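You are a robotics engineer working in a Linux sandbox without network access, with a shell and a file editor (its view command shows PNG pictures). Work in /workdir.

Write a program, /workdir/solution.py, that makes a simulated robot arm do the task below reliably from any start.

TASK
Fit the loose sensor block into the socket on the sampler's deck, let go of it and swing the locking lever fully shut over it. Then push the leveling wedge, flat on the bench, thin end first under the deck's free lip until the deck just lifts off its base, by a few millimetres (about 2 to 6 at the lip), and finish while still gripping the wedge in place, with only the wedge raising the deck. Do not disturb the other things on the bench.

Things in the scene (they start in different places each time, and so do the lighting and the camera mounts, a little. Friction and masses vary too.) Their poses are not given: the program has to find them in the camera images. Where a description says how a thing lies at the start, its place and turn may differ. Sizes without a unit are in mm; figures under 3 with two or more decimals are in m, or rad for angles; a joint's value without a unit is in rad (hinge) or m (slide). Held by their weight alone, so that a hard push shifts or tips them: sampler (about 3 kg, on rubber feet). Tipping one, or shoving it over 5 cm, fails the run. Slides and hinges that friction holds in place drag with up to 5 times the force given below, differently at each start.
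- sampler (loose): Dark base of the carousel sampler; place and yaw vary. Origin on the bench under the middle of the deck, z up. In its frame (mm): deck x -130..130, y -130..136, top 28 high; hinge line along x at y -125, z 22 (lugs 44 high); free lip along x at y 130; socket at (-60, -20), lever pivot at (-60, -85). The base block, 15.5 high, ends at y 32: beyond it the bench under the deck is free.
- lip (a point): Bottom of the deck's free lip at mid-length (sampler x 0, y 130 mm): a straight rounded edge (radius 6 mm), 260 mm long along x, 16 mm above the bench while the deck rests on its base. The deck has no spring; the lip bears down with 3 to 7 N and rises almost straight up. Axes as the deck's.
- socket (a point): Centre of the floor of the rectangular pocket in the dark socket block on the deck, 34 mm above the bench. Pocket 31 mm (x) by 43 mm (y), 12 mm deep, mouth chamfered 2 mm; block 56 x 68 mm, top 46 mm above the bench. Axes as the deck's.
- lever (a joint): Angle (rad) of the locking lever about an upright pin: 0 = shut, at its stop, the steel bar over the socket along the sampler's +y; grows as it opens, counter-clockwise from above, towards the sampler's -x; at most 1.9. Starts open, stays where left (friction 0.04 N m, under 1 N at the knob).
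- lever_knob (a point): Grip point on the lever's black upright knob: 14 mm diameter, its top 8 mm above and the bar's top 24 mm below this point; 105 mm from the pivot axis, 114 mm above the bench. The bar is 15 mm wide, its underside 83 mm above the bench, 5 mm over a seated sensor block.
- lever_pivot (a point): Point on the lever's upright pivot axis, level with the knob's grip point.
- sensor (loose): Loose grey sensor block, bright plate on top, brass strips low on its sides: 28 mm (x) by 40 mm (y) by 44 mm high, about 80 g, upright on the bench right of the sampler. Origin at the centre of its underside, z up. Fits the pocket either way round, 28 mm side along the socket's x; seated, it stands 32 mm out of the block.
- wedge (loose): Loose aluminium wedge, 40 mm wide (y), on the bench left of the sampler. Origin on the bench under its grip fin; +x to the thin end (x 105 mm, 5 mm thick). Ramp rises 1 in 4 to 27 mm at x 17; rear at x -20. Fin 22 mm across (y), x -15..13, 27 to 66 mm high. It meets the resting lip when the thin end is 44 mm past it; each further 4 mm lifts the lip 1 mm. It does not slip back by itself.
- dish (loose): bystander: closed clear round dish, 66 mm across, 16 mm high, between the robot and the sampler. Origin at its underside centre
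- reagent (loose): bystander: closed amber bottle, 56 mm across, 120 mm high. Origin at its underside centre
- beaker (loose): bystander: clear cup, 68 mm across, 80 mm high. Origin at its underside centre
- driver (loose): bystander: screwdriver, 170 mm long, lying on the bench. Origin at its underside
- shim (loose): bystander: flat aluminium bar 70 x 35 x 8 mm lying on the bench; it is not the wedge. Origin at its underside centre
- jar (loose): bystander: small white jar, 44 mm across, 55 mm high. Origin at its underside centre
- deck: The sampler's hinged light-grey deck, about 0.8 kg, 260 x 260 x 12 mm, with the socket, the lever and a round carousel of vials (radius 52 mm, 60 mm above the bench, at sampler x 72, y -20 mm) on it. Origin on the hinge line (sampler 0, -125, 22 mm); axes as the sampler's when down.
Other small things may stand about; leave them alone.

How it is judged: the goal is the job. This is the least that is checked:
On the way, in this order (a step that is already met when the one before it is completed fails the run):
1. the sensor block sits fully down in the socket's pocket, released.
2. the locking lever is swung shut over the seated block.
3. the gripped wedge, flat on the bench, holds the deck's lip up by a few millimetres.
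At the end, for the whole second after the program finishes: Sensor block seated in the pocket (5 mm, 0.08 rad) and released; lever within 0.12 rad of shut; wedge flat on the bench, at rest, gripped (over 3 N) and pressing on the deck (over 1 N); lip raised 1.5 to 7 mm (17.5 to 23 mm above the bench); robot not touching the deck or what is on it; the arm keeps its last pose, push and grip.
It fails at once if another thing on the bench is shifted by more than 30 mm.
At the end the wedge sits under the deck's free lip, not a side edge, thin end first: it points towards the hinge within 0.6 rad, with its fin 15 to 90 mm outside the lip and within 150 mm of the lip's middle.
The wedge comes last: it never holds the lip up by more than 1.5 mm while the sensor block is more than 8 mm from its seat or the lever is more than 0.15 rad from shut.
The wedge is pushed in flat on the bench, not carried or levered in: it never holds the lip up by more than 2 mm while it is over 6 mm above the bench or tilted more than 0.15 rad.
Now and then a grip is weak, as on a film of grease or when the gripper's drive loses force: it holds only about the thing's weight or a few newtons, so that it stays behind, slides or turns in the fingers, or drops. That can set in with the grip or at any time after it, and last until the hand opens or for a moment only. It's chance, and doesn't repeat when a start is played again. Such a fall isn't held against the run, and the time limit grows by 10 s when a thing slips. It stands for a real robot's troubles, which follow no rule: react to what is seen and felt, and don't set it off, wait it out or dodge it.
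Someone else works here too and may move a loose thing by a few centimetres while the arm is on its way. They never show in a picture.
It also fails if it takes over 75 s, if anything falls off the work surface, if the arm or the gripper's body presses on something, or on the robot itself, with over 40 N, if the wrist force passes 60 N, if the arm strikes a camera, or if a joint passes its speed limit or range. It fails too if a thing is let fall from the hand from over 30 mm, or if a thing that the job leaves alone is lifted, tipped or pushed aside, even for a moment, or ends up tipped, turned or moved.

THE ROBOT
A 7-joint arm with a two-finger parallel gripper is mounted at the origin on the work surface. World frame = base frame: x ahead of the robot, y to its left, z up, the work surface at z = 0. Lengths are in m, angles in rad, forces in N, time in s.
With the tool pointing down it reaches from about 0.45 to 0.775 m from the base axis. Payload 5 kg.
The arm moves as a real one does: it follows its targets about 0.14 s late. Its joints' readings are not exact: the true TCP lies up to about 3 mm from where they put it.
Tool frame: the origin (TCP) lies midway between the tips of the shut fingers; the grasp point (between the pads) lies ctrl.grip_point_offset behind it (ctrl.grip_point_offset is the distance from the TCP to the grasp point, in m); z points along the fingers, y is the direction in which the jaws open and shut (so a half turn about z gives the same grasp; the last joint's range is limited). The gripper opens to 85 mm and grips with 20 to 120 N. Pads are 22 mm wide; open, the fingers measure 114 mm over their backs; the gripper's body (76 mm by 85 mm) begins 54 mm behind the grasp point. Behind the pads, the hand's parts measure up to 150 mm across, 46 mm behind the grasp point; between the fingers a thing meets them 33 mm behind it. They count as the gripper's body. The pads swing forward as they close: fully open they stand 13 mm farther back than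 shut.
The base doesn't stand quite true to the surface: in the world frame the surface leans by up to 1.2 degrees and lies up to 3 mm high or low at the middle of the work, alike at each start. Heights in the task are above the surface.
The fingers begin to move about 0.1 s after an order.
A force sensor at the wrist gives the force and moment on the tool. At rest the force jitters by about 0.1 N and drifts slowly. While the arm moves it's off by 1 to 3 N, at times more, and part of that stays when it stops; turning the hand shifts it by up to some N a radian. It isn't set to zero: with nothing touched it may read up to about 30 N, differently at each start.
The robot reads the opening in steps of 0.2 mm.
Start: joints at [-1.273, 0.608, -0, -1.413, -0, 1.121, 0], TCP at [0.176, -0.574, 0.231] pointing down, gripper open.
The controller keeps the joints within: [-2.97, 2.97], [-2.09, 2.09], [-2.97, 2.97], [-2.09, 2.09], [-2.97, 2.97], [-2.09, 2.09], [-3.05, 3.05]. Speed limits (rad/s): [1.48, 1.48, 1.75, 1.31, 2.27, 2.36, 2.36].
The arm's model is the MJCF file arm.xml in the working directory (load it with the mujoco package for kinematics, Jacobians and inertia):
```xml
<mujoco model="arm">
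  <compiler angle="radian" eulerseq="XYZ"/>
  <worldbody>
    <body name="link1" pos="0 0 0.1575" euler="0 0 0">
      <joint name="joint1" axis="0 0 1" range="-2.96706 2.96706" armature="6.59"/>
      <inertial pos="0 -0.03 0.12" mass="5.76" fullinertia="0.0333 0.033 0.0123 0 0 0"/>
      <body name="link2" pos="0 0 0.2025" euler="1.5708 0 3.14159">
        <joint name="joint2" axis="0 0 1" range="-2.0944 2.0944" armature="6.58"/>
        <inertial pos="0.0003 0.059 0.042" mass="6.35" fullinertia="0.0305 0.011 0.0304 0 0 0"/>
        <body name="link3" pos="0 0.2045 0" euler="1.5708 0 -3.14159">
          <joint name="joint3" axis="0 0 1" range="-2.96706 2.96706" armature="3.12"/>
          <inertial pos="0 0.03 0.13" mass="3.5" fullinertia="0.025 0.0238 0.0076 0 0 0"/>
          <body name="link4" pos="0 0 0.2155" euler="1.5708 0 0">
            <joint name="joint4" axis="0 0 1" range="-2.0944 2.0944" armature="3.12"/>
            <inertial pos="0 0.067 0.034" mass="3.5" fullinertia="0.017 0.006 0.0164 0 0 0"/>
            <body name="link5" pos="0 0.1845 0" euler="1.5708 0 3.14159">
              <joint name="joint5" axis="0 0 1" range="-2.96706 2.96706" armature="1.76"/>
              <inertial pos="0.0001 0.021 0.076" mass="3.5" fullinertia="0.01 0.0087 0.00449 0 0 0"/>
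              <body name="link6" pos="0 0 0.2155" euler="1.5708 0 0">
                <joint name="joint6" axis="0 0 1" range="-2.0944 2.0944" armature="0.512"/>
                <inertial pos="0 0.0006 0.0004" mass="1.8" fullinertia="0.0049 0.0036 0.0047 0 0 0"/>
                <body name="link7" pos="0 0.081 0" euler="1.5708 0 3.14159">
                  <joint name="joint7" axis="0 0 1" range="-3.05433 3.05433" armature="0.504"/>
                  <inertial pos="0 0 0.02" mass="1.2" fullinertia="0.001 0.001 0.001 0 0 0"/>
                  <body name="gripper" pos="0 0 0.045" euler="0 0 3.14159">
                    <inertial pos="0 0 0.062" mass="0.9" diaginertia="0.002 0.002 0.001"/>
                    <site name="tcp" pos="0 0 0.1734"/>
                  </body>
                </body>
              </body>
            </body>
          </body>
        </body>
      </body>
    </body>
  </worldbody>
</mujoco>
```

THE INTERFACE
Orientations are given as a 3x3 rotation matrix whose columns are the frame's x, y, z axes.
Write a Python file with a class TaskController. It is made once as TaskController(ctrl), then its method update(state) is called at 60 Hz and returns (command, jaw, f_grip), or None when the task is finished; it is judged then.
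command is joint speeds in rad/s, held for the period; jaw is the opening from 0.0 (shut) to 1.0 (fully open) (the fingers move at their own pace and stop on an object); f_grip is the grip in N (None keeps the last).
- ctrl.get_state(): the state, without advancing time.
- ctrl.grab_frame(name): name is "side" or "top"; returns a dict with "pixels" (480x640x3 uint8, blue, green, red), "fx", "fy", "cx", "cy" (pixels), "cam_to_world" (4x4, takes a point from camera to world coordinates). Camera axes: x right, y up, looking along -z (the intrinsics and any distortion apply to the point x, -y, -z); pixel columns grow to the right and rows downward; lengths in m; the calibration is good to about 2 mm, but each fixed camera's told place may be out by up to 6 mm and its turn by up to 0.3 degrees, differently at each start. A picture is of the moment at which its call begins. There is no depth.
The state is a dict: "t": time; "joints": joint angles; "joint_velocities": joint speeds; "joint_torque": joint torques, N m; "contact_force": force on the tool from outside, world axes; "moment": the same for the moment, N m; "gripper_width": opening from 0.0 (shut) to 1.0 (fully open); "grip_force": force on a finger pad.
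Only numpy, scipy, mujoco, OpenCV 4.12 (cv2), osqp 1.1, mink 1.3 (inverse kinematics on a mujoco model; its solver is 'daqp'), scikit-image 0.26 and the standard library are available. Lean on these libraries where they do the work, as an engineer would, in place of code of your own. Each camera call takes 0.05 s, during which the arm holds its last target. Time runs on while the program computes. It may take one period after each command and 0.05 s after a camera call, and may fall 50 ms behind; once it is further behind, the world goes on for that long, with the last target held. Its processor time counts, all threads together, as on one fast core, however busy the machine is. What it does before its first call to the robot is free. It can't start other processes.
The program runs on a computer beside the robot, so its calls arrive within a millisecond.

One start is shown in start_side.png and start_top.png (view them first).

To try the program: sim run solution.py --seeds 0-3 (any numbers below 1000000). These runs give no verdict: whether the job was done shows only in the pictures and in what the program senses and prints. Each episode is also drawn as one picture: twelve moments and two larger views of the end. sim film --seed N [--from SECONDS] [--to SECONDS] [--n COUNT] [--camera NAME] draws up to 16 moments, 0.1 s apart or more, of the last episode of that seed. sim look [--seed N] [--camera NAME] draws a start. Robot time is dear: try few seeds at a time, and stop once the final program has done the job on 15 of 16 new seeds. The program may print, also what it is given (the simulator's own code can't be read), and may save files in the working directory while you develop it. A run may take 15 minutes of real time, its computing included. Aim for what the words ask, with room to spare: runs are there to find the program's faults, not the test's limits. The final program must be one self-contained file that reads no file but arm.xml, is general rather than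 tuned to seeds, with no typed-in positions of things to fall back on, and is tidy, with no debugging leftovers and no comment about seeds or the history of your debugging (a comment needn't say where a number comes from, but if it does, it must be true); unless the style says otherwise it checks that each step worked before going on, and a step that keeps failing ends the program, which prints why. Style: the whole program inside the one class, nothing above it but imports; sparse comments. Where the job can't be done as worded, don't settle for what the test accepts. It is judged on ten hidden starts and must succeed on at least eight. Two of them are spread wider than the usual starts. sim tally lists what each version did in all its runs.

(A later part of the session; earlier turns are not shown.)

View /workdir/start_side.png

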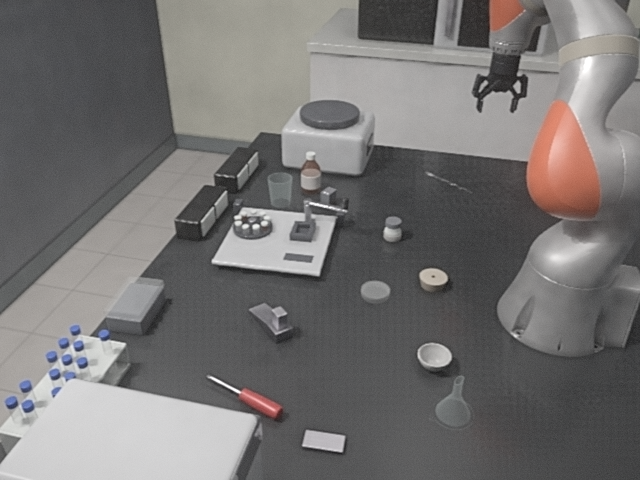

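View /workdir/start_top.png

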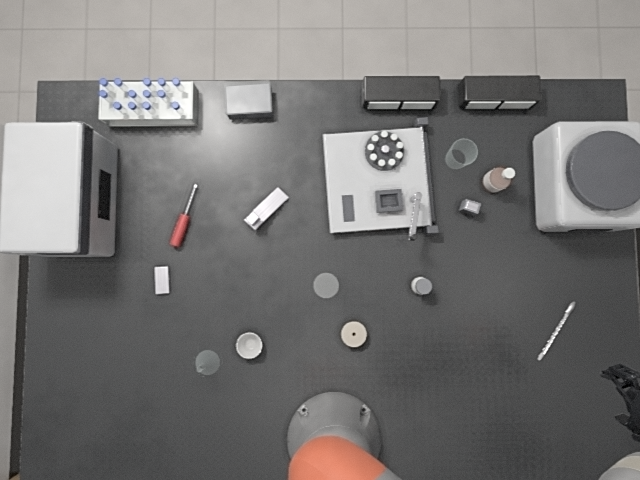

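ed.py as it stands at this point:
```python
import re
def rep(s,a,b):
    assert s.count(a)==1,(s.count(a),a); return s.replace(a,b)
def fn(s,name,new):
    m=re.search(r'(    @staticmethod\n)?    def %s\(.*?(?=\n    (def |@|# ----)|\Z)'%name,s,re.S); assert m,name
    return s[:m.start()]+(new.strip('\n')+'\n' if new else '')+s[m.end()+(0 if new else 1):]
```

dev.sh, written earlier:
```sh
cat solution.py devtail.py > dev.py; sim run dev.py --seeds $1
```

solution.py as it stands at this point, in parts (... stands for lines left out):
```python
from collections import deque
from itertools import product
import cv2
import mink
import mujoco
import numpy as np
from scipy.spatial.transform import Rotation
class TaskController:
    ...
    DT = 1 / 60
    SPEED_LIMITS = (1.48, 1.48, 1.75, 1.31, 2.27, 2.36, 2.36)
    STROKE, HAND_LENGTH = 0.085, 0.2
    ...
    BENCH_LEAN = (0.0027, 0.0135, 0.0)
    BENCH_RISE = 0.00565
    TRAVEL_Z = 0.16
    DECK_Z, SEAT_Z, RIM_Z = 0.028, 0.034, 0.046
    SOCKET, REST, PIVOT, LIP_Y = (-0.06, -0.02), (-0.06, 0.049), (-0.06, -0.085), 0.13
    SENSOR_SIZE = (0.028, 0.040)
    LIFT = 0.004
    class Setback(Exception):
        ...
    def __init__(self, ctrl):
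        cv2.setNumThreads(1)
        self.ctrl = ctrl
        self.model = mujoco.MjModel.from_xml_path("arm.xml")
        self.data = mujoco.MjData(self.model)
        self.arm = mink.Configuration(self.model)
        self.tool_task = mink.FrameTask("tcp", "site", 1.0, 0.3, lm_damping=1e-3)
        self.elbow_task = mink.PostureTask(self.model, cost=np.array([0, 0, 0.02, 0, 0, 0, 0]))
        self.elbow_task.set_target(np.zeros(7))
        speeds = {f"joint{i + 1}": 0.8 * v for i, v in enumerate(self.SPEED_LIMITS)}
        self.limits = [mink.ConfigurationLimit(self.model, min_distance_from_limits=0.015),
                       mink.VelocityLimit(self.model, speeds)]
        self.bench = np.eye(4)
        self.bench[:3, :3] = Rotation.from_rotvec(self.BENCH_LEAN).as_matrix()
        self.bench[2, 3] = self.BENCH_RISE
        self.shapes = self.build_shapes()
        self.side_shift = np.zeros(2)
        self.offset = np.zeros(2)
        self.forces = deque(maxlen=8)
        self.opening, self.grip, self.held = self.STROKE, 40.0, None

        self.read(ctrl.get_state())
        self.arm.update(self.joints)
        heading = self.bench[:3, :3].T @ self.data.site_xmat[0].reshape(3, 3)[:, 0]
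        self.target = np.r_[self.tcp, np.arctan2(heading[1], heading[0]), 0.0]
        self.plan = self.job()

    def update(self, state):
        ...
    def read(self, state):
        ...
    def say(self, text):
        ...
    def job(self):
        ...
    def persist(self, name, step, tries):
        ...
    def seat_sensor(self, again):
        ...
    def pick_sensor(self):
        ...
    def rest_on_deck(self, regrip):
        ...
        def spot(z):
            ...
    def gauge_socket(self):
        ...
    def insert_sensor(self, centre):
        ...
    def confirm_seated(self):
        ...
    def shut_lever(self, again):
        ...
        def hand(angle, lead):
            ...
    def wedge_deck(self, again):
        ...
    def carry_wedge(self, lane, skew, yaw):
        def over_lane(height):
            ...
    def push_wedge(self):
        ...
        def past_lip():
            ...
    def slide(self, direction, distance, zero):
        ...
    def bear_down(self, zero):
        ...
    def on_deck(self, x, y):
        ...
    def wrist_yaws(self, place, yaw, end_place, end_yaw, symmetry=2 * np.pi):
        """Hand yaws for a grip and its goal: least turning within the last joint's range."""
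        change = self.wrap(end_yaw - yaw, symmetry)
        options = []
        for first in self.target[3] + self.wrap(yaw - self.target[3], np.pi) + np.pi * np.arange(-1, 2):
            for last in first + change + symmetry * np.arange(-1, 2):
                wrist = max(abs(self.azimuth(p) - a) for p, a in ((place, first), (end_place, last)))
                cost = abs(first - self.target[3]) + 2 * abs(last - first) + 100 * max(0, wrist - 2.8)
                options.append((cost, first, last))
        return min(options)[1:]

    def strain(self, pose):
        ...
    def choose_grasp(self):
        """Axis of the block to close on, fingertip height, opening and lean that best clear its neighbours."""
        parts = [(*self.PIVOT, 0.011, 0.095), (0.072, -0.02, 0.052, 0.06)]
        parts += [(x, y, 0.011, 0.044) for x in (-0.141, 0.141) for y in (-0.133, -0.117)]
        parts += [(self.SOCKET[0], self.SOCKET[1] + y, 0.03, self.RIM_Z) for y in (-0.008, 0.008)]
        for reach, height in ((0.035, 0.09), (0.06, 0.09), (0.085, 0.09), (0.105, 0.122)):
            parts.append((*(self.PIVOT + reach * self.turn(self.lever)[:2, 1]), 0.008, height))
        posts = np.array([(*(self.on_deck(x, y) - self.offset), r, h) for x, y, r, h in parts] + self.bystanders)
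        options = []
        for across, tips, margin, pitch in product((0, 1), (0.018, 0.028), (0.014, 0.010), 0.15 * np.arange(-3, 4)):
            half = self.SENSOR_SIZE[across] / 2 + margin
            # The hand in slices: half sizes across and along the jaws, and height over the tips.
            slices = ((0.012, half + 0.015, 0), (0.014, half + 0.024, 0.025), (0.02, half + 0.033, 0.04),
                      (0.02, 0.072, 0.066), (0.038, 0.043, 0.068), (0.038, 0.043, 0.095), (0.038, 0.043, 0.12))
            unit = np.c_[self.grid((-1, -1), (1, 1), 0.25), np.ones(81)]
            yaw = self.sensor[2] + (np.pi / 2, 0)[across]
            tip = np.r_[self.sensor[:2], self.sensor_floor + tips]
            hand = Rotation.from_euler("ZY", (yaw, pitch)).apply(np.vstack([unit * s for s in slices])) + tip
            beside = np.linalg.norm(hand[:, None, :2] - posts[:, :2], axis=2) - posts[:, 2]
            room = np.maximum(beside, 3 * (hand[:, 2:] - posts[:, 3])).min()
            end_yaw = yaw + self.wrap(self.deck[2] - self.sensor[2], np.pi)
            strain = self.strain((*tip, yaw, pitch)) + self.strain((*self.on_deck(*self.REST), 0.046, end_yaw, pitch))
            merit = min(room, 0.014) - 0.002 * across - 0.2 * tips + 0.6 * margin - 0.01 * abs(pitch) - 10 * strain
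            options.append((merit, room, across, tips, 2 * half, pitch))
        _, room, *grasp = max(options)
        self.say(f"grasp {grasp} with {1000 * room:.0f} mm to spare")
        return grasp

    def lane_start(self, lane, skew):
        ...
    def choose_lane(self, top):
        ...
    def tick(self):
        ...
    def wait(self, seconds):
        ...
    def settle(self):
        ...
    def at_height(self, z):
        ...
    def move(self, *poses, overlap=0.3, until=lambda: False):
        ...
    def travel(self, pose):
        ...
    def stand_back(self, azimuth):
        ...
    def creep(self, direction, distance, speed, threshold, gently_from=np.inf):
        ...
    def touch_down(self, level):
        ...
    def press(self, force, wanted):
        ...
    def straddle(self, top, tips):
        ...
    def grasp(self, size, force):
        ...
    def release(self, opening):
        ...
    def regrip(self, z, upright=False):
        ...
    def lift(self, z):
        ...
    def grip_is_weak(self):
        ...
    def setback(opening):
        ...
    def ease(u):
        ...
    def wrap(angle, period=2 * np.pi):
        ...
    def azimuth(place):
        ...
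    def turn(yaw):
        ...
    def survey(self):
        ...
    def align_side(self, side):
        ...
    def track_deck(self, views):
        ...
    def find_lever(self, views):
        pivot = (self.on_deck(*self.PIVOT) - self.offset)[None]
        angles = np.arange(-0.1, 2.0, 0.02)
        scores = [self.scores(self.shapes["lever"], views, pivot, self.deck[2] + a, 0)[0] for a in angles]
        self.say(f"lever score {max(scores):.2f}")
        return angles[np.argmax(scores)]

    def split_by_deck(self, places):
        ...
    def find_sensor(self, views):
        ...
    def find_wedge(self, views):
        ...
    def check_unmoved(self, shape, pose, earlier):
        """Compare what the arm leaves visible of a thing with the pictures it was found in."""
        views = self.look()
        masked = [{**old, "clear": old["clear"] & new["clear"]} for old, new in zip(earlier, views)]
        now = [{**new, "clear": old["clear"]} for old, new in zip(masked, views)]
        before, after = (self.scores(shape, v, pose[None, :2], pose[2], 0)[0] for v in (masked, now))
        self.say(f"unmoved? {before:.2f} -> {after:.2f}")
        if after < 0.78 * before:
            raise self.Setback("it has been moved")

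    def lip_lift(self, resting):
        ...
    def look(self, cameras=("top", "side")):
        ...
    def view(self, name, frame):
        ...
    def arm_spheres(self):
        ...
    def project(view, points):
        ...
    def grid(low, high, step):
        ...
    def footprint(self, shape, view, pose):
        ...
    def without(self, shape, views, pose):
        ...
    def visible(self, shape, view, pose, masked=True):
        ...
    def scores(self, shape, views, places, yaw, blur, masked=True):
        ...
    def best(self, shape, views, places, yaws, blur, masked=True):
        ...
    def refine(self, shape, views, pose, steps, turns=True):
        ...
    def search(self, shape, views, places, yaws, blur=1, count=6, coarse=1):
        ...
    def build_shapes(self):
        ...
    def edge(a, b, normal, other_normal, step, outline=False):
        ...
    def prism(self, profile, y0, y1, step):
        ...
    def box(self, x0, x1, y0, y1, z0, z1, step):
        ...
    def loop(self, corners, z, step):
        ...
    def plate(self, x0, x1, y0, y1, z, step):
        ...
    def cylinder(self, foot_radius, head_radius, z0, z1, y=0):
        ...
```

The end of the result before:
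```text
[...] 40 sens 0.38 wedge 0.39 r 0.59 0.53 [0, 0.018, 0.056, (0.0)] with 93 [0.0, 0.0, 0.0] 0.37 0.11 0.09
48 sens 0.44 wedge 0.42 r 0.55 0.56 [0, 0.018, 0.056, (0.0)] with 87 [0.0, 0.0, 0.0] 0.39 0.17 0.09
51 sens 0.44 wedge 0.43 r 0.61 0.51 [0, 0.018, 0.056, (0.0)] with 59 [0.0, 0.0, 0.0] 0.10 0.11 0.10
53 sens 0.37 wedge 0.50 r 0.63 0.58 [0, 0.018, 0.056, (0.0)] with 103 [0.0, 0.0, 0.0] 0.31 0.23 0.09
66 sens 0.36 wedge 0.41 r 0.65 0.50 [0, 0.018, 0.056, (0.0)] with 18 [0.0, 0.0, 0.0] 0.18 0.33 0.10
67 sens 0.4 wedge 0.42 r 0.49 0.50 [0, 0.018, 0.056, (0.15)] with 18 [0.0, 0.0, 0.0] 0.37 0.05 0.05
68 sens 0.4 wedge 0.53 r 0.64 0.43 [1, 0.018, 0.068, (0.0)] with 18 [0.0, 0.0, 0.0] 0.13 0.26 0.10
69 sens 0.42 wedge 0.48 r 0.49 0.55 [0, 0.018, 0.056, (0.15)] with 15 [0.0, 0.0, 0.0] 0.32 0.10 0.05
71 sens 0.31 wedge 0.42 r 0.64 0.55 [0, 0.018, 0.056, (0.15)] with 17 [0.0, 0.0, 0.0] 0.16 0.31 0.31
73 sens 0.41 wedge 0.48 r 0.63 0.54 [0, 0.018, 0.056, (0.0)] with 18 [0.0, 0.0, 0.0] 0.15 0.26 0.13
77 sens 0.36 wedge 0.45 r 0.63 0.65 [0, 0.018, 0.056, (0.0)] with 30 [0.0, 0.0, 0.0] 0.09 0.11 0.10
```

```bash
cd /workdir; cat > e6.py <<'E'
from ed import *
s=open('solution.py').read()
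a=s.index("            # The hand in slices");b=s.index("            yaw = self.sensor[2] + (np.pi / 2, 0)[across]")
s=s[:a]+"""            # The hand in slices: half sizes across and along the jaws, and height over the tips.
            fingers = ((0.012, half + 0.015, 0), (0.013, half + 0.024, 0.025), (0.014, half + 0.033, 0.04),
                       (0.02, half + 0.012, 0.04), (0.015, 0.072, 0.066))
            slices = [square * s for s in fingers] + [rounded * (0.038, 0.043, z) for z in (0.068, 0.095, 0.12)]
"""+s[b:]
s=rep(s,"np.vstack([unit * s for s in slices])","np.vstack(slices)")
s=rep(s,"""        options = []
        for across, tips""","""        square = np.c_[self.grid((-1, -1), (1, 1), 0.25), np.ones(81)]
        rounded = square[np.hypot(square[:, 0], square[:, 1]) < 1.15]
        options = []
        for across, tips""")
open('solution.py','w').write(s)
E
python e6.py; OMP_NUM_THREADS=1 python t3.py | cut -d' ' -f1,5- | sed 's/np.float64//' > t3.out; awk '$14<16 || $12!="(0.0)]" || $9!="[0,"' t3.out; bash dev.sh 32 | cut -c1-200 | grep -v -e jar -e reagent -e beaker;  bash dev.sh 8-15 | cut -c1-200 | grep -v -e jar -e reagent -e beaker -e 'lever score' -e drawn
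```

```text
1 sens 0.42 wedge 0.43 r 0.45 0.53 [0, 0.028, 0.048, (-0.15)] with 8 [0.0, 0.0, 0.0] 0.35 0.04 0.05
21 sens 0.32 wedge 0.39 r 0.67 0.60 [0, 0.018, 0.056, (0.0)] with 12 [0.0, 0.0, 0.0] 0.13 0.17 0.31
23 sens 0.35 wedge 0.47 r 0.65 0.61 [1, 0.018, 0.068, (0.0)] with 18 [0.0, 0.0, 0.0] 0.18 0.25 0.13
24 sens 0.45 wedge 0.43 r 0.47 0.50 [1, 0.018, 0.068, (0.0)] with 21 [0.0, 0.0, 0.0] 0.38 0.12 0.05
26 sens 0.39 wedge 0.45 r 0.63 0.58 [1, 0.018, 0.068, (0.0)] with 26 [0.0, 0.0, 0.0] 0.18 0.32 0.39
27 sens 0.33 wedge 0.43 r 0.69 0.57 [1, 0.018, 0.068, (0.0)] with 18 [0.0, 0.0, 0.0] 0.16 0.30 0.26
30 sens 0.39 wedge 0.50 r 0.71 0.50 [0, 0.028, 0.056, (-0.3)] with 5 [0.0, 0.0, 0.0] 0.13 0.22 0.11
32 sens 0.41 wedge 0.35 r 0.68 0.60 [1, 0.018, 0.068, (-0.3)] with -3 [0.0, 0.0, 0.0] 0.18 0.29 0.34
33 sens 0.36 wedge 0.47 r 0.60 0.45 [1, 0.018, 0.068, (0.0)] with 25 [0.0, 0.0, 0.0] 0.15 0.31 0.32
37 sens 0.38 wedge 0.43 r 0.67 0.57 [1, 0.018, 0.068, (0.0)] with 18 [0.0, 0.0, 0.0] 0.18 0.32 0.37
58 sens 0.31 wedge 0.44 r 0.63 0.56 [1, 0.018, 0.068, (0.0)] with 18 [0.0, 0.0, 0.0] 0.16 0.32 0.38
68 sens 0.4 wedge 0.53 r 0.64 0.43 [0, 0.018, 0.056, (0.15)] with 16 [0.0, 0.0, 0.0] 0.13 0.26 0.10
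69 sens 0.42 wedge 0.48 r 0.49 0.55 [0, 0.018, 0.056, (0.15)] with 16 [0.0, 0.0, 0.0] 0.32 0.10 0.05
70 sens 0.39 wedge 0.44 r 0.65 0.66 [1, 0.018, 0.068, (0.0)] with 18 [0.0, 0.0, 0.0] 0.13 0.26 0.27
71 sens 0.31 wedge 0.42 r 0.64 0.55 [0, 0.018, 0.056, (0.15)] with 17 [0.0, 0.0, 0.0] 0.16 0.31 0.31
seed 32: ran (39.77 s, 0.72 s of it while the program computed)
  peaks (forces smoothed over 0.04 s; joint_speed as a share of its limit): {'wrist_N': 15.36, 'joint_speed': 0.8}
  printed:
    /workdir/logs/1799222587599.pkl
      0.1 s  lever score 0.21
      0.1 s  deck [ 0.664 -0.065 -0.069], lever 1.56, side shift [-0.3 -1.8]
      0.1 s  sensor [ 0.601 -0.321  0.565] on 0.0, scores [0.41]
      0.1 s  wedge [ 0.45   0.403 -0.037], score 0.35
      0.1 s  grasp [1, 0.018, 0.068, np.float64(-0.3)] with -3 mm to spare
      2.9 s  unmoved? 0.33 -> 0.32
      4.8 s  gripped 39.0 mm with 51 N
      9.1 s  touched +0.3 mm from where expected
     10.2 s  gripped 39.0 mm with 51 N
     15.2 s  socket felt [ 5.9 -8.6] mm from where seen
     17.7 s  block stopped -0.6 mm from its seat, [ 0.1 -0. ] mm aside
     17.9 s  sensor seated
     25.7 s  lever shut, its stop +1.3 mm from where expected
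     25.8 s  lane [0.0, 0.0, 0.0]
     28.1 s  unmoved? 0.37 -> 0.37
     29.9 s  gripped 21.0 mm with 78 N
     33.8 s  touched -0.0 mm from where expected
     37.5 s  lip felt with the thin end 44 mm past it
     38.5 s  lip seen raised by 3.6 mm
     38.5 s  done
seed 32 drawn, picture: /workdir/pics/film_97_32.png
1 run
seed 8: ran (43.06 s, 1.48 s of it while the program computed)
  peaks (forces smoothed over 0.04 s; joint_speed as a share of its limit): {'wrist_N': 17.67, 'joint_speed': 0.74}; upsets: ['sensor was moved 16 mm at 2.0 s']
  printed:
    /workdir/logs/1799222674294.pkl
      0.1 s  deck [0.601 0.021 0.115], lever 1.36, side shift [ 1.7 -1.7]
      0.1 s  sensor [ 0.496 -0.399  2.859] on 0.0, scores [0.33]
      0.1 s  wedge [0.346 0.331 5.76 ], score 0.48
      0.1 s  grasp [0, 0.018, 0.056, np.float64(0.0)] with 66 mm to spare
      2.8 s  unmoved? 0.27 -> 0.05
      2.8 s  seating the sensor: it has been moved
      4.7 s  sensor [ 0.506 -0.384  2.859] on 0.0, scores [0.35 0.03]
      4.7 s  grasp [0, 0.018, 0.056, np.float64(0.0)] with 59 mm to spare
      7.0 s  unmoved? 0.30 -> 0.31
      8.8 s  gripped 27.0 mm with 50 N
     13.0 s  touched +7.0 mm from where expected
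     14.2 s  gripped 27.0 mm with 50 N
     18.5 s  socket felt [5.1 1.7] mm from where seen
     20.9 s  block stopped -0.4 mm from its seat, [-0.   0.1] mm aside
     21.1 s  sensor seated
     29.2 s  lever shut, its stop -1.0 mm from where expected
     29.3 s  lane [0.0, 0.0, 0.0]
     31.5 s  unmoved? 0.48 -> 0.48
     33.4 s  gripped 20.8 mm with 78 N
     37.2 s  touched -0.1 mm from where expected
     40.8 s  lip felt with the thin end 43 mm past it
     41.8 s  lip seen raised by 3.7 mm
     41.8 s  done
seed 9: ran (41.53 s, 1.39 s of it while the program computed)
  peaks (forces smoothed over 0.04 s; joint_speed as a share of its limit): {'wrist_N': 16.04, 'joint_speed': 0.73}; upsets: ['sensor was moved 22 mm at 2.2 s']
  printed:
    /workdir/logs/1799222674417.pkl
      0.1 s  deck [ 0.648 -0.016  0.111], lever 1.26, side shift [0.7 4.7]
      0.1 s  sensor [ 0.527 -0.35   0.303] on 0.0, scores [0.42]
      0.1 s  wedge [0.468 0.332 5.928], score 0.42
      0.1 s  grasp [0, 0.018, 0.056, np.float64(0.0)] with 27 mm to spare
      3.1 s  unmoved? 0.29 -> -0.05
      3.1 s  seating the sensor: it has been moved
      5.0 s  sensor [ 0.508 -0.361  0.282] on 0.0, scores [0.41 0.02]
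      5.0 s  grasp [0, 0.018, 0.056, np.float64(0.0)] with 105 mm to spare
      7.1 s  unmoved? 0.31 -> 0.32
      8.8 s  gripped 27.0 mm with 50 N
     13.4 s  touched +0.2 mm from where expected
     17.2 s  socket felt [-1.6  1.2] mm from where seen
     19.6 s  block stopped -0.1 mm from its seat, [-0. -0.] mm aside
     19.8 s  sensor seated
     27.7 s  lever shut, its stop -1.1 mm from where expected
     27.8 s  lane [0.0, 0.0, 0.0]
     29.9 s  unmoved? 0.42 -> 0.42
     31.7 s  gripped 21.0 mm with 78 N
     35.3 s  touched -0.0 mm from where expected
     39.2 s  lip felt with the thin end 48 mm past it
     40.2 s  lip seen raised by 3.7 mm
     40.2 s  done
seed 10: ran (40.23 s, 0.74 s of it while the program computed)
  peaks (forces smoothed over 0.04 s; joint_speed as a share of its limit): {'wrist_N': 13.89, 'joint_speed': 0.8}
  printed:
    /workdir/logs/1799222674486.pkl
      0.1 s  deck [ 0.695 -0.031 -0.136], lever 1.56, side shift [0.2 3. ]
      0.1 s  sensor [ 0.466 -0.338  0.38 ] on 0.0, scores [0.4]
      0.1 s  wedge [0.465 0.26  5.61 ], score 0.41
      0.1 s  grasp [0, 0.018, 0.056, np.float64(0.0)] with 93 mm to spare
      2.8 s  unmoved? 0.27 -> 0.28
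      4.5 s  gripped 27.0 mm with 50 N
      9.1 s  touched +0.3 mm from where expected
     13.2 s  socket felt [4.5 3. ] mm from where seen
     15.6 s  block stopped -0.2 mm from its seat, [-0. -0.] mm aside
     15.8 s  sensor seated
     24.3 s  lever shut, its stop -1.0 mm from where expected
     24.4 s  lane [0.2, -0.01, 0.0]
     26.5 s  unmoved? 0.40 -> 0.41
     28.3 s  gripped 20.8 mm with 78 N
     28.5 s  the grip has weakened to 49 N
     29.1 s  touched +1.8 mm from where expected
     30.0 s  gripped 20.8 mm with 79 N
     34.0 s  touched +0.0 mm from where expected
     37.9 s  lip felt with the thin end 48 mm past it
     38.9 s  lip seen raised by 3.8 mm
     38.9 s  done
seed 11: ran (39.04 s, 0.74 s of it while the program computed)
  peaks (forces smoothed over 0.04 s; joint_speed as a share of its limit): {'wrist_N': 15.22, 'joint_speed': 0.74}
  printed:
    /workdir/logs/1799222674333.pkl
      0.1 s  deck [ 0.627 -0.136 -0.185], lever 1.58, side shift [-5.  -1.3]
      0.1 s  sensor [ 0.493 -0.335  2.315] on 0.0, scores [0.29]
      0.1 s  wedge [0.536 0.337 5.934], score 0.41
      0.1 s  grasp [0, 0.018, 0.056, np.float64(0.0)] with 18 mm to spare
      3.2 s  unmoved? 0.12 -> 0.14
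      5.0 s  gripped 27.0 mm with 50 N
      9.3 s  touched +0.3 mm from where expected
     13.8 s  socket felt [ 3.4 -2.3] mm from where seen
     16.1 s  block stopped -0.1 mm from its seat, [ 0.1 -0. ] mm aside
     16.4 s  sensor seated
     25.0 s  lever shut, its stop -1.0 mm from where expected
     25.1 s  lane [0.0, 0.0, 0.0]
     27.4 s  unmoved? 0.43 -> 0.40
     29.2 s  gripped 20.8 mm with 79 N
     32.9 s  touched +0.0 mm from where expected
     36.8 s  lip felt with the thin end 46 mm past it
     37.7 s  lip seen raised by 3.8 mm
     37.7 s  done
seed 12: ran (38.01 s, 0.56 s of it while the program computed)
  peaks (forces smoothed over 0.04 s; joint_speed as a share of its limit): {'wrist_N': 19.58, 'joint_speed': 0.74}
  printed:
    /workdir/logs/1799222747963.pkl
      0.1 s  deck [ 0.588  0.083 -0.134], lever 1.30, side shift [-1.6 -1.8]
      0.1 s  sensor [ 0.491 -0.296  2.72 ] on 0.0, scores [0.4]
      0.1 s  wedge [0.467 0.43  6.108], score 0.44
      0.1 s  grasp [0, 0.018, 0.056, np.float64(0.0)] with 70 mm to spare
      2.6 s  unmoved? 0.35 -> 0.35
      4.4 s  gripped 27.0 mm with 50 N
      9.0 s  touched +0.3 mm from where expected
     13.1 s  socket felt [1.8 0.9] mm from where seen
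     15.5 s  block stopped -0.2 mm from its seat, [ 0. -0.] mm aside
     15.7 s  sensor seated
     23.6 s  lever shut, its stop -1.0 mm from where expected
     23.7 s  lane [0.0, 0.0, 0.0]
     25.8 s  unmoved? 0.44 -> 0.44
     27.7 s  gripped 20.8 mm with 79 N
     31.7 s  touched +0.0 mm from where expected
     35.7 s  lip felt with the thin end 49 mm past it
     36.7 s  lip seen raised by 4.2 mm
     36.7 s  done
seed 13: ran (42.66 s, 1.38 s of it while the program computed)
  peaks (forces smoothed over 0.04 s; joint_speed as a share of its limit): {'wrist_N': 17.41, 'joint_speed': 0.74}; upsets: ['sensor was moved 32 mm at 1.9 s']
  printed:
    /workdir/logs/1799222751992.pkl
      0.1 s  deck [ 0.648  0.042 -0.093], lever 1.32, side shift [ 5.7 -1.3]
      0.1 s  sensor [ 0.481 -0.23   2.679] on 0.0, scores [0.38]
      0.1 s  wedge [0.478 0.43  0.455], score 0.33
      0.1 s  grasp [0, 0.018, 0.056, np.float64(0.0)] with 28 mm to spare
      3.1 s  unmoved? 0.28 -> 0.03
      3.1 s  seating the sensor: it has been moved
      4.8 s  sensor [ 0.464 -0.257  2.7  ] on 0.0, scores [0.39 0.02]
      4.8 s  grasp [0, 0.018, 0.056, np.float64(0.0)] with 40 mm to spare
      7.0 s  unmoved? 0.28 -> 0.30
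      8.8 s  gripped 27.0 mm with 50 N
     13.4 s  touched +0.2 mm from where expected
     17.2 s  socket felt [-2.   0.9] mm from where seen
     19.6 s  block stopped -0.2 mm from its seat, [ 0. -0.] mm aside
     19.8 s  sensor seated
     27.7 s  lever shut, its stop -1.2 mm from where expected
     27.8 s  lane [0.0, 0.0, 0.0]
     30.1 s  unmoved? 0.32 -> 0.31
     31.9 s  gripped 20.8 mm with 79 N
     36.5 s  touched -0.1 mm from where expected
     40.4 s  lip felt with the thin end 47 mm past it
     41.4 s  lip seen raised by 3.8 mm
     41.4 s  done
seed 14: ran (38.7 s, 0.87 s of it while the program computed)
  peaks (forces smoothed over 0.04 s; joint_speed as a share of its limit): {'wrist_N': 17.85, 'joint_speed': 0.74}
  printed:
    /workdir/logs/1799222752922.pkl
      0.1 s  deck [ 0.585 -0.043  0.148], lever 1.60, side shift [-1.7 -2. ]
      0.1 s  sensor [ 0.535 -0.276  0.703] on 0.0, scores [0.31]
      0.1 s  wedge [0.55  0.412 5.547], score 0.45
      0.1 s  grasp [0, 0.018, 0.056, np.float64(0.0)] with 74 mm to spare
      3.1 s  unmoved? 0.16 -> 0.18
      4.8 s  gripped 27.0 mm with 50 N
      9.2 s  touched +0.2 mm from where expected
     13.3 s  socket felt [ 1.3 -0.6] mm from where seen
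     15.8 s  block stopped -0.2 mm from its seat, [-0.  0.] mm aside
     16.0 s  sensor seated
     24.7 s  lever shut, its stop -0.9 mm from where expected
     24.8 s  lane [0.0, 0.0, 0.0]
     27.0 s  unmoved? 0.45 -> 0.45
     28.9 s  gripped 20.8 mm with 79 N
     32.5 s  touched -0.1 mm from where expected
     36.4 s  lip felt with the thin end 48 mm past it
     37.4 s  lip seen raised by 3.7 mm
     37.4 s  done
seed 15: ran (39.63 s, 0.72 s of it while the program computed)
  peaks (forces smoothed over 0.04 s; joint_speed as a share of its limit): {'wrist_N': 16.47, 'joint_speed': 0.75}
  printed:
    /workdir/logs/1799222758875.pkl
      0.1 s  deck [ 0.637 -0.039 -0.185], lever 1.56, side shift [1.8 0.8]
      0.1 s  sensor [ 0.373 -0.29   2.88 ] on 0.0, scores [0.43]
      0.1 s  wedge [0.41  0.414 0.461], score 0.52
      0.1 s  grasp [0, 0.018, 0.056, np.float64(0.0)] with 65 mm to spare
      2.7 s  unmoved? 0.31 -> 0.31
      4.5 s  gripped 27.0 mm with 50 N
      9.1 s  touched +0.1 mm from where expected
     13.4 s  socket felt [5.7 1.2] mm from where seen
     15.9 s  block stopped -0.1 mm from its seat, [0.  0.1] mm aside
     16.1 s  sensor seated
     24.6 s  lever shut, its stop -1.0 mm from where expected
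     24.7 s  lane [0.0, 0.0, 0.0]
     27.0 s  unmoved? 0.53 -> 0.52
     28.9 s  gripped 20.8 mm with 79 N
     33.4 s  touched -0.2 mm from where expected
     37.3 s  lip felt with the thin end 48 mm past it
     38.3 s  lip seen raised by 3.9 mm
     38.3 s  done
8 run
```

```bash
cd /workdir; cat > e7.py <<'E'
from ed import *
s=open('solution.py').read()
s=rep(s,"""        if after < 0.6 * before:""" if False else """        if after < 0.78 * before:
            raise""","""        false_alarm = np.linalg.norm(pose[:2] - self.last_alarm) < 0.006
        if after < 0.78 * before and not false_alarm:
            self.last_alarm = pose[:2]
            raise""")
s=rep(s,"        self.offset = np.zeros(2)\n","        self.offset = np.zeros(2)\n        self.last_alarm = np.zeros(2)\n")
open('solution.py','w').write(s)
E
python e7.py
cat > inj.py <<'E'

_B2=TaskController
class TaskController(_B2):
    def __init__(s,c):
        s.mode=MODE;s.fired={};s.t_open=None;super().__init__(c)
    def once(s,k):
        if k in s.mode and k not in s.fired: s.fired[k]=1;s.say('INJECT '+k);return True
    def gauge_socket(s):
        c=yield from super().gauge_socket()
        if s.once('gauge'):
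            c=c+(0.0,0.007);yield from s.move((*c,*s.target[2:]))
        return c
    def insert_sensor(s,c):
        try: return (yield from super().insert_sensor(c))
        except s.Setback:
            if s.once('proud'): return False
            raise
    def shut_lever(s,a):
        yield from super().shut_lever(a)
        if s.once('lever'): raise s.Setback('injected')
    def push_wedge(s):
        yield from super().push_wedge()
        if s.once('under'): raise s.Setback('injected')
    def update(s,st):
        r=super().update(st)
        if r is None: return r
        if s.held==.028 and s.tcp[2]>.14 and np.linalg.norm(s.tcp[:2]-s.on_deck(*s.REST))<s.mode.get('drop',0) and s.once('drop'): s.t_open=s.time
        if s.held==.022 and s.tcp[2]>.07 and np.linalg.norm(s.tcp[:2]-s.wedge[:2])>.06 and s.once('wdrop'): s.t_open=s.time
        if s.t_open and s.time-s.t_open<.25: return r[0],.45,r[2]
        return r
E
inj(){ (cat solution.py devtail.py; echo "MODE=$2"; cat inj.py) > dev_$1.py; sim run dev_$1.py --seeds $1 | cut -c1-220 | grep -v -e jar -e reagent -e beaker -e 'lever score' ; }
inj 16 "{'gauge':1,'proud':1,'lever':1,'under':1}"; inj 17 "{'drop':.15,'wdrop':1}"
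```

```text
seed 16: ran (68.78 s, 2.12 s of it while the program computed)
  peaks (forces smoothed over 0.04 s; joint_speed as a share of its limit): {'wrist_N': 21.85, 'joint_speed': 0.8}; upsets: ['sensor was moved 20 mm at 1.4 s']
  printed:
    /workdir/logs/1799222859379.pkl
      0.1 s  deck [ 0.681  0.001 -0.06 ], lever 1.34, side shift [-3.8 -1. ]
      0.1 s  sensor [ 0.456 -0.475  0.646] on 0.0, scores [0.37]
      0.1 s  wedge [0.455 0.322 0.062], score 0.51
      0.1 s  grasp [0, 0.018, 0.056, np.float64(0.0)] with 44 mm to spare
      2.5 s  unmoved? 0.38 -> -0.08
      2.5 s  seating the sensor: it has been moved
      4.3 s  sensor [ 0.476 -0.479  0.606] on 0.0, scores [0.35 0.01]
      4.3 s  grasp [0, 0.018, 0.056, np.float64(0.0)] with 72 mm to spare
      6.5 s  unmoved? 0.34 -> 0.34
      8.3 s  gripped 27.0 mm with 50 N
     13.0 s  touched +0.3 mm from where expected
     17.0 s  socket felt [3.9 4. ] mm from where seen
     17.8 s  INJECT gauge
     19.4 s  block stopped +12.0 mm from its seat, [-0.5 -0.1] mm aside
     19.4 s  INJECT proud
     21.6 s  touched +8.2 mm from where expected
     23.7 s  gripped 26.8 mm with 52 N
     23.7 s  seating the sensor: the block stands proud of its seat
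     25.9 s  touched +8.0 mm from where expected
     27.2 s  gripped 27.0 mm with 50 N
     32.0 s  socket felt [ -0.1 -11. ] mm from where seen
     34.4 s  block stopped -0.3 mm from its seat, [ 0.  -0.1] mm aside
     34.6 s  sensor seated
     42.6 s  lever shut, its stop -1.1 mm from where expected
     42.6 s  INJECT lever
     42.6 s  shutting the lever: injected
     50.3 s  lever shut, its stop +0.1 mm from where expected
     50.4 s  lane [0.0, 0.0, 0.0]
     52.5 s  unmoved? 0.54 -> 0.53
     54.3 s  gripped 21.0 mm with 77 N
     58.5 s  touched -0.0 mm from where expected
     61.9 s  lip felt with the thin end 40 mm past it
     62.9 s  lip seen raised by 3.8 mm
     62.9 s  INJECT under
     62.9 s  wedging the deck: injected
     63.4 s  touched +0.2 mm from where expected
     65.8 s  the sampler has moved by [ 0.    -0.003 -0.014]
     65.8 s  wedge [0.649 0.162 3.086], score 0.16
     65.8 s  wedging the deck: the wedge is not in view
     66.3 s  wedge [0.649 0.162 3.074], score 0.16
     66.3 s  wedging the deck: the wedge is not in view
     66.7 s  wedge [0.686 0.154 3.005], score 0.16
     66.7 s  wedging the deck: the wedge is not in view
     67.2 s  wedge [0.575 0.167 6.19 ], score 0.16
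     67.2 s  wedging the deck: the wedge is not in view
     67.2 s  giving up: wedging the deck failed 5 times
seed 16 drawn, picture: /workdir/pics/film_106_16.png
1 run
  peaks (forces smoothed over 0.04 s; joint_speed as a share of its limit): {'wrist_N': 42.43, 'joint_speed': 0.79}
  printed:
    /workdir/logs/1799222973405.pkl
      0.1 s  deck [ 0.625 -0.164 -0.046], lever 1.30, side shift [-1.8 -3.6]
      0.1 s  sensor [ 0.372 -0.37   0.061] on 0.0, scores [0.45]
      0.1 s  wedge [ 0.451  0.316 -0.062], score 0.41
      0.1 s  grasp [0, 0.018, 0.056, np.float64(0.0)] with 66 mm to spare
      2.7 s  unmoved? 0.41 -> 0.40
      4.5 s  gripped 27.0 mm with 50 N
      6.1 s  INJECT drop
      6.6 s  seating the sensor: the grip was lost
      8.6 s  sensor [ 0.711 -0.445  0.298] on 0.0, scores [0.22 0.11]
      8.6 s  grasp [0, 0.018, 0.056, np.float64(0.3)] with -26 mm to spare
     11.5 s  unmoved? 0.22 -> 0.22
seed 17 drawn, picture: /workdir/pics/film_107_17.png
1 run
```

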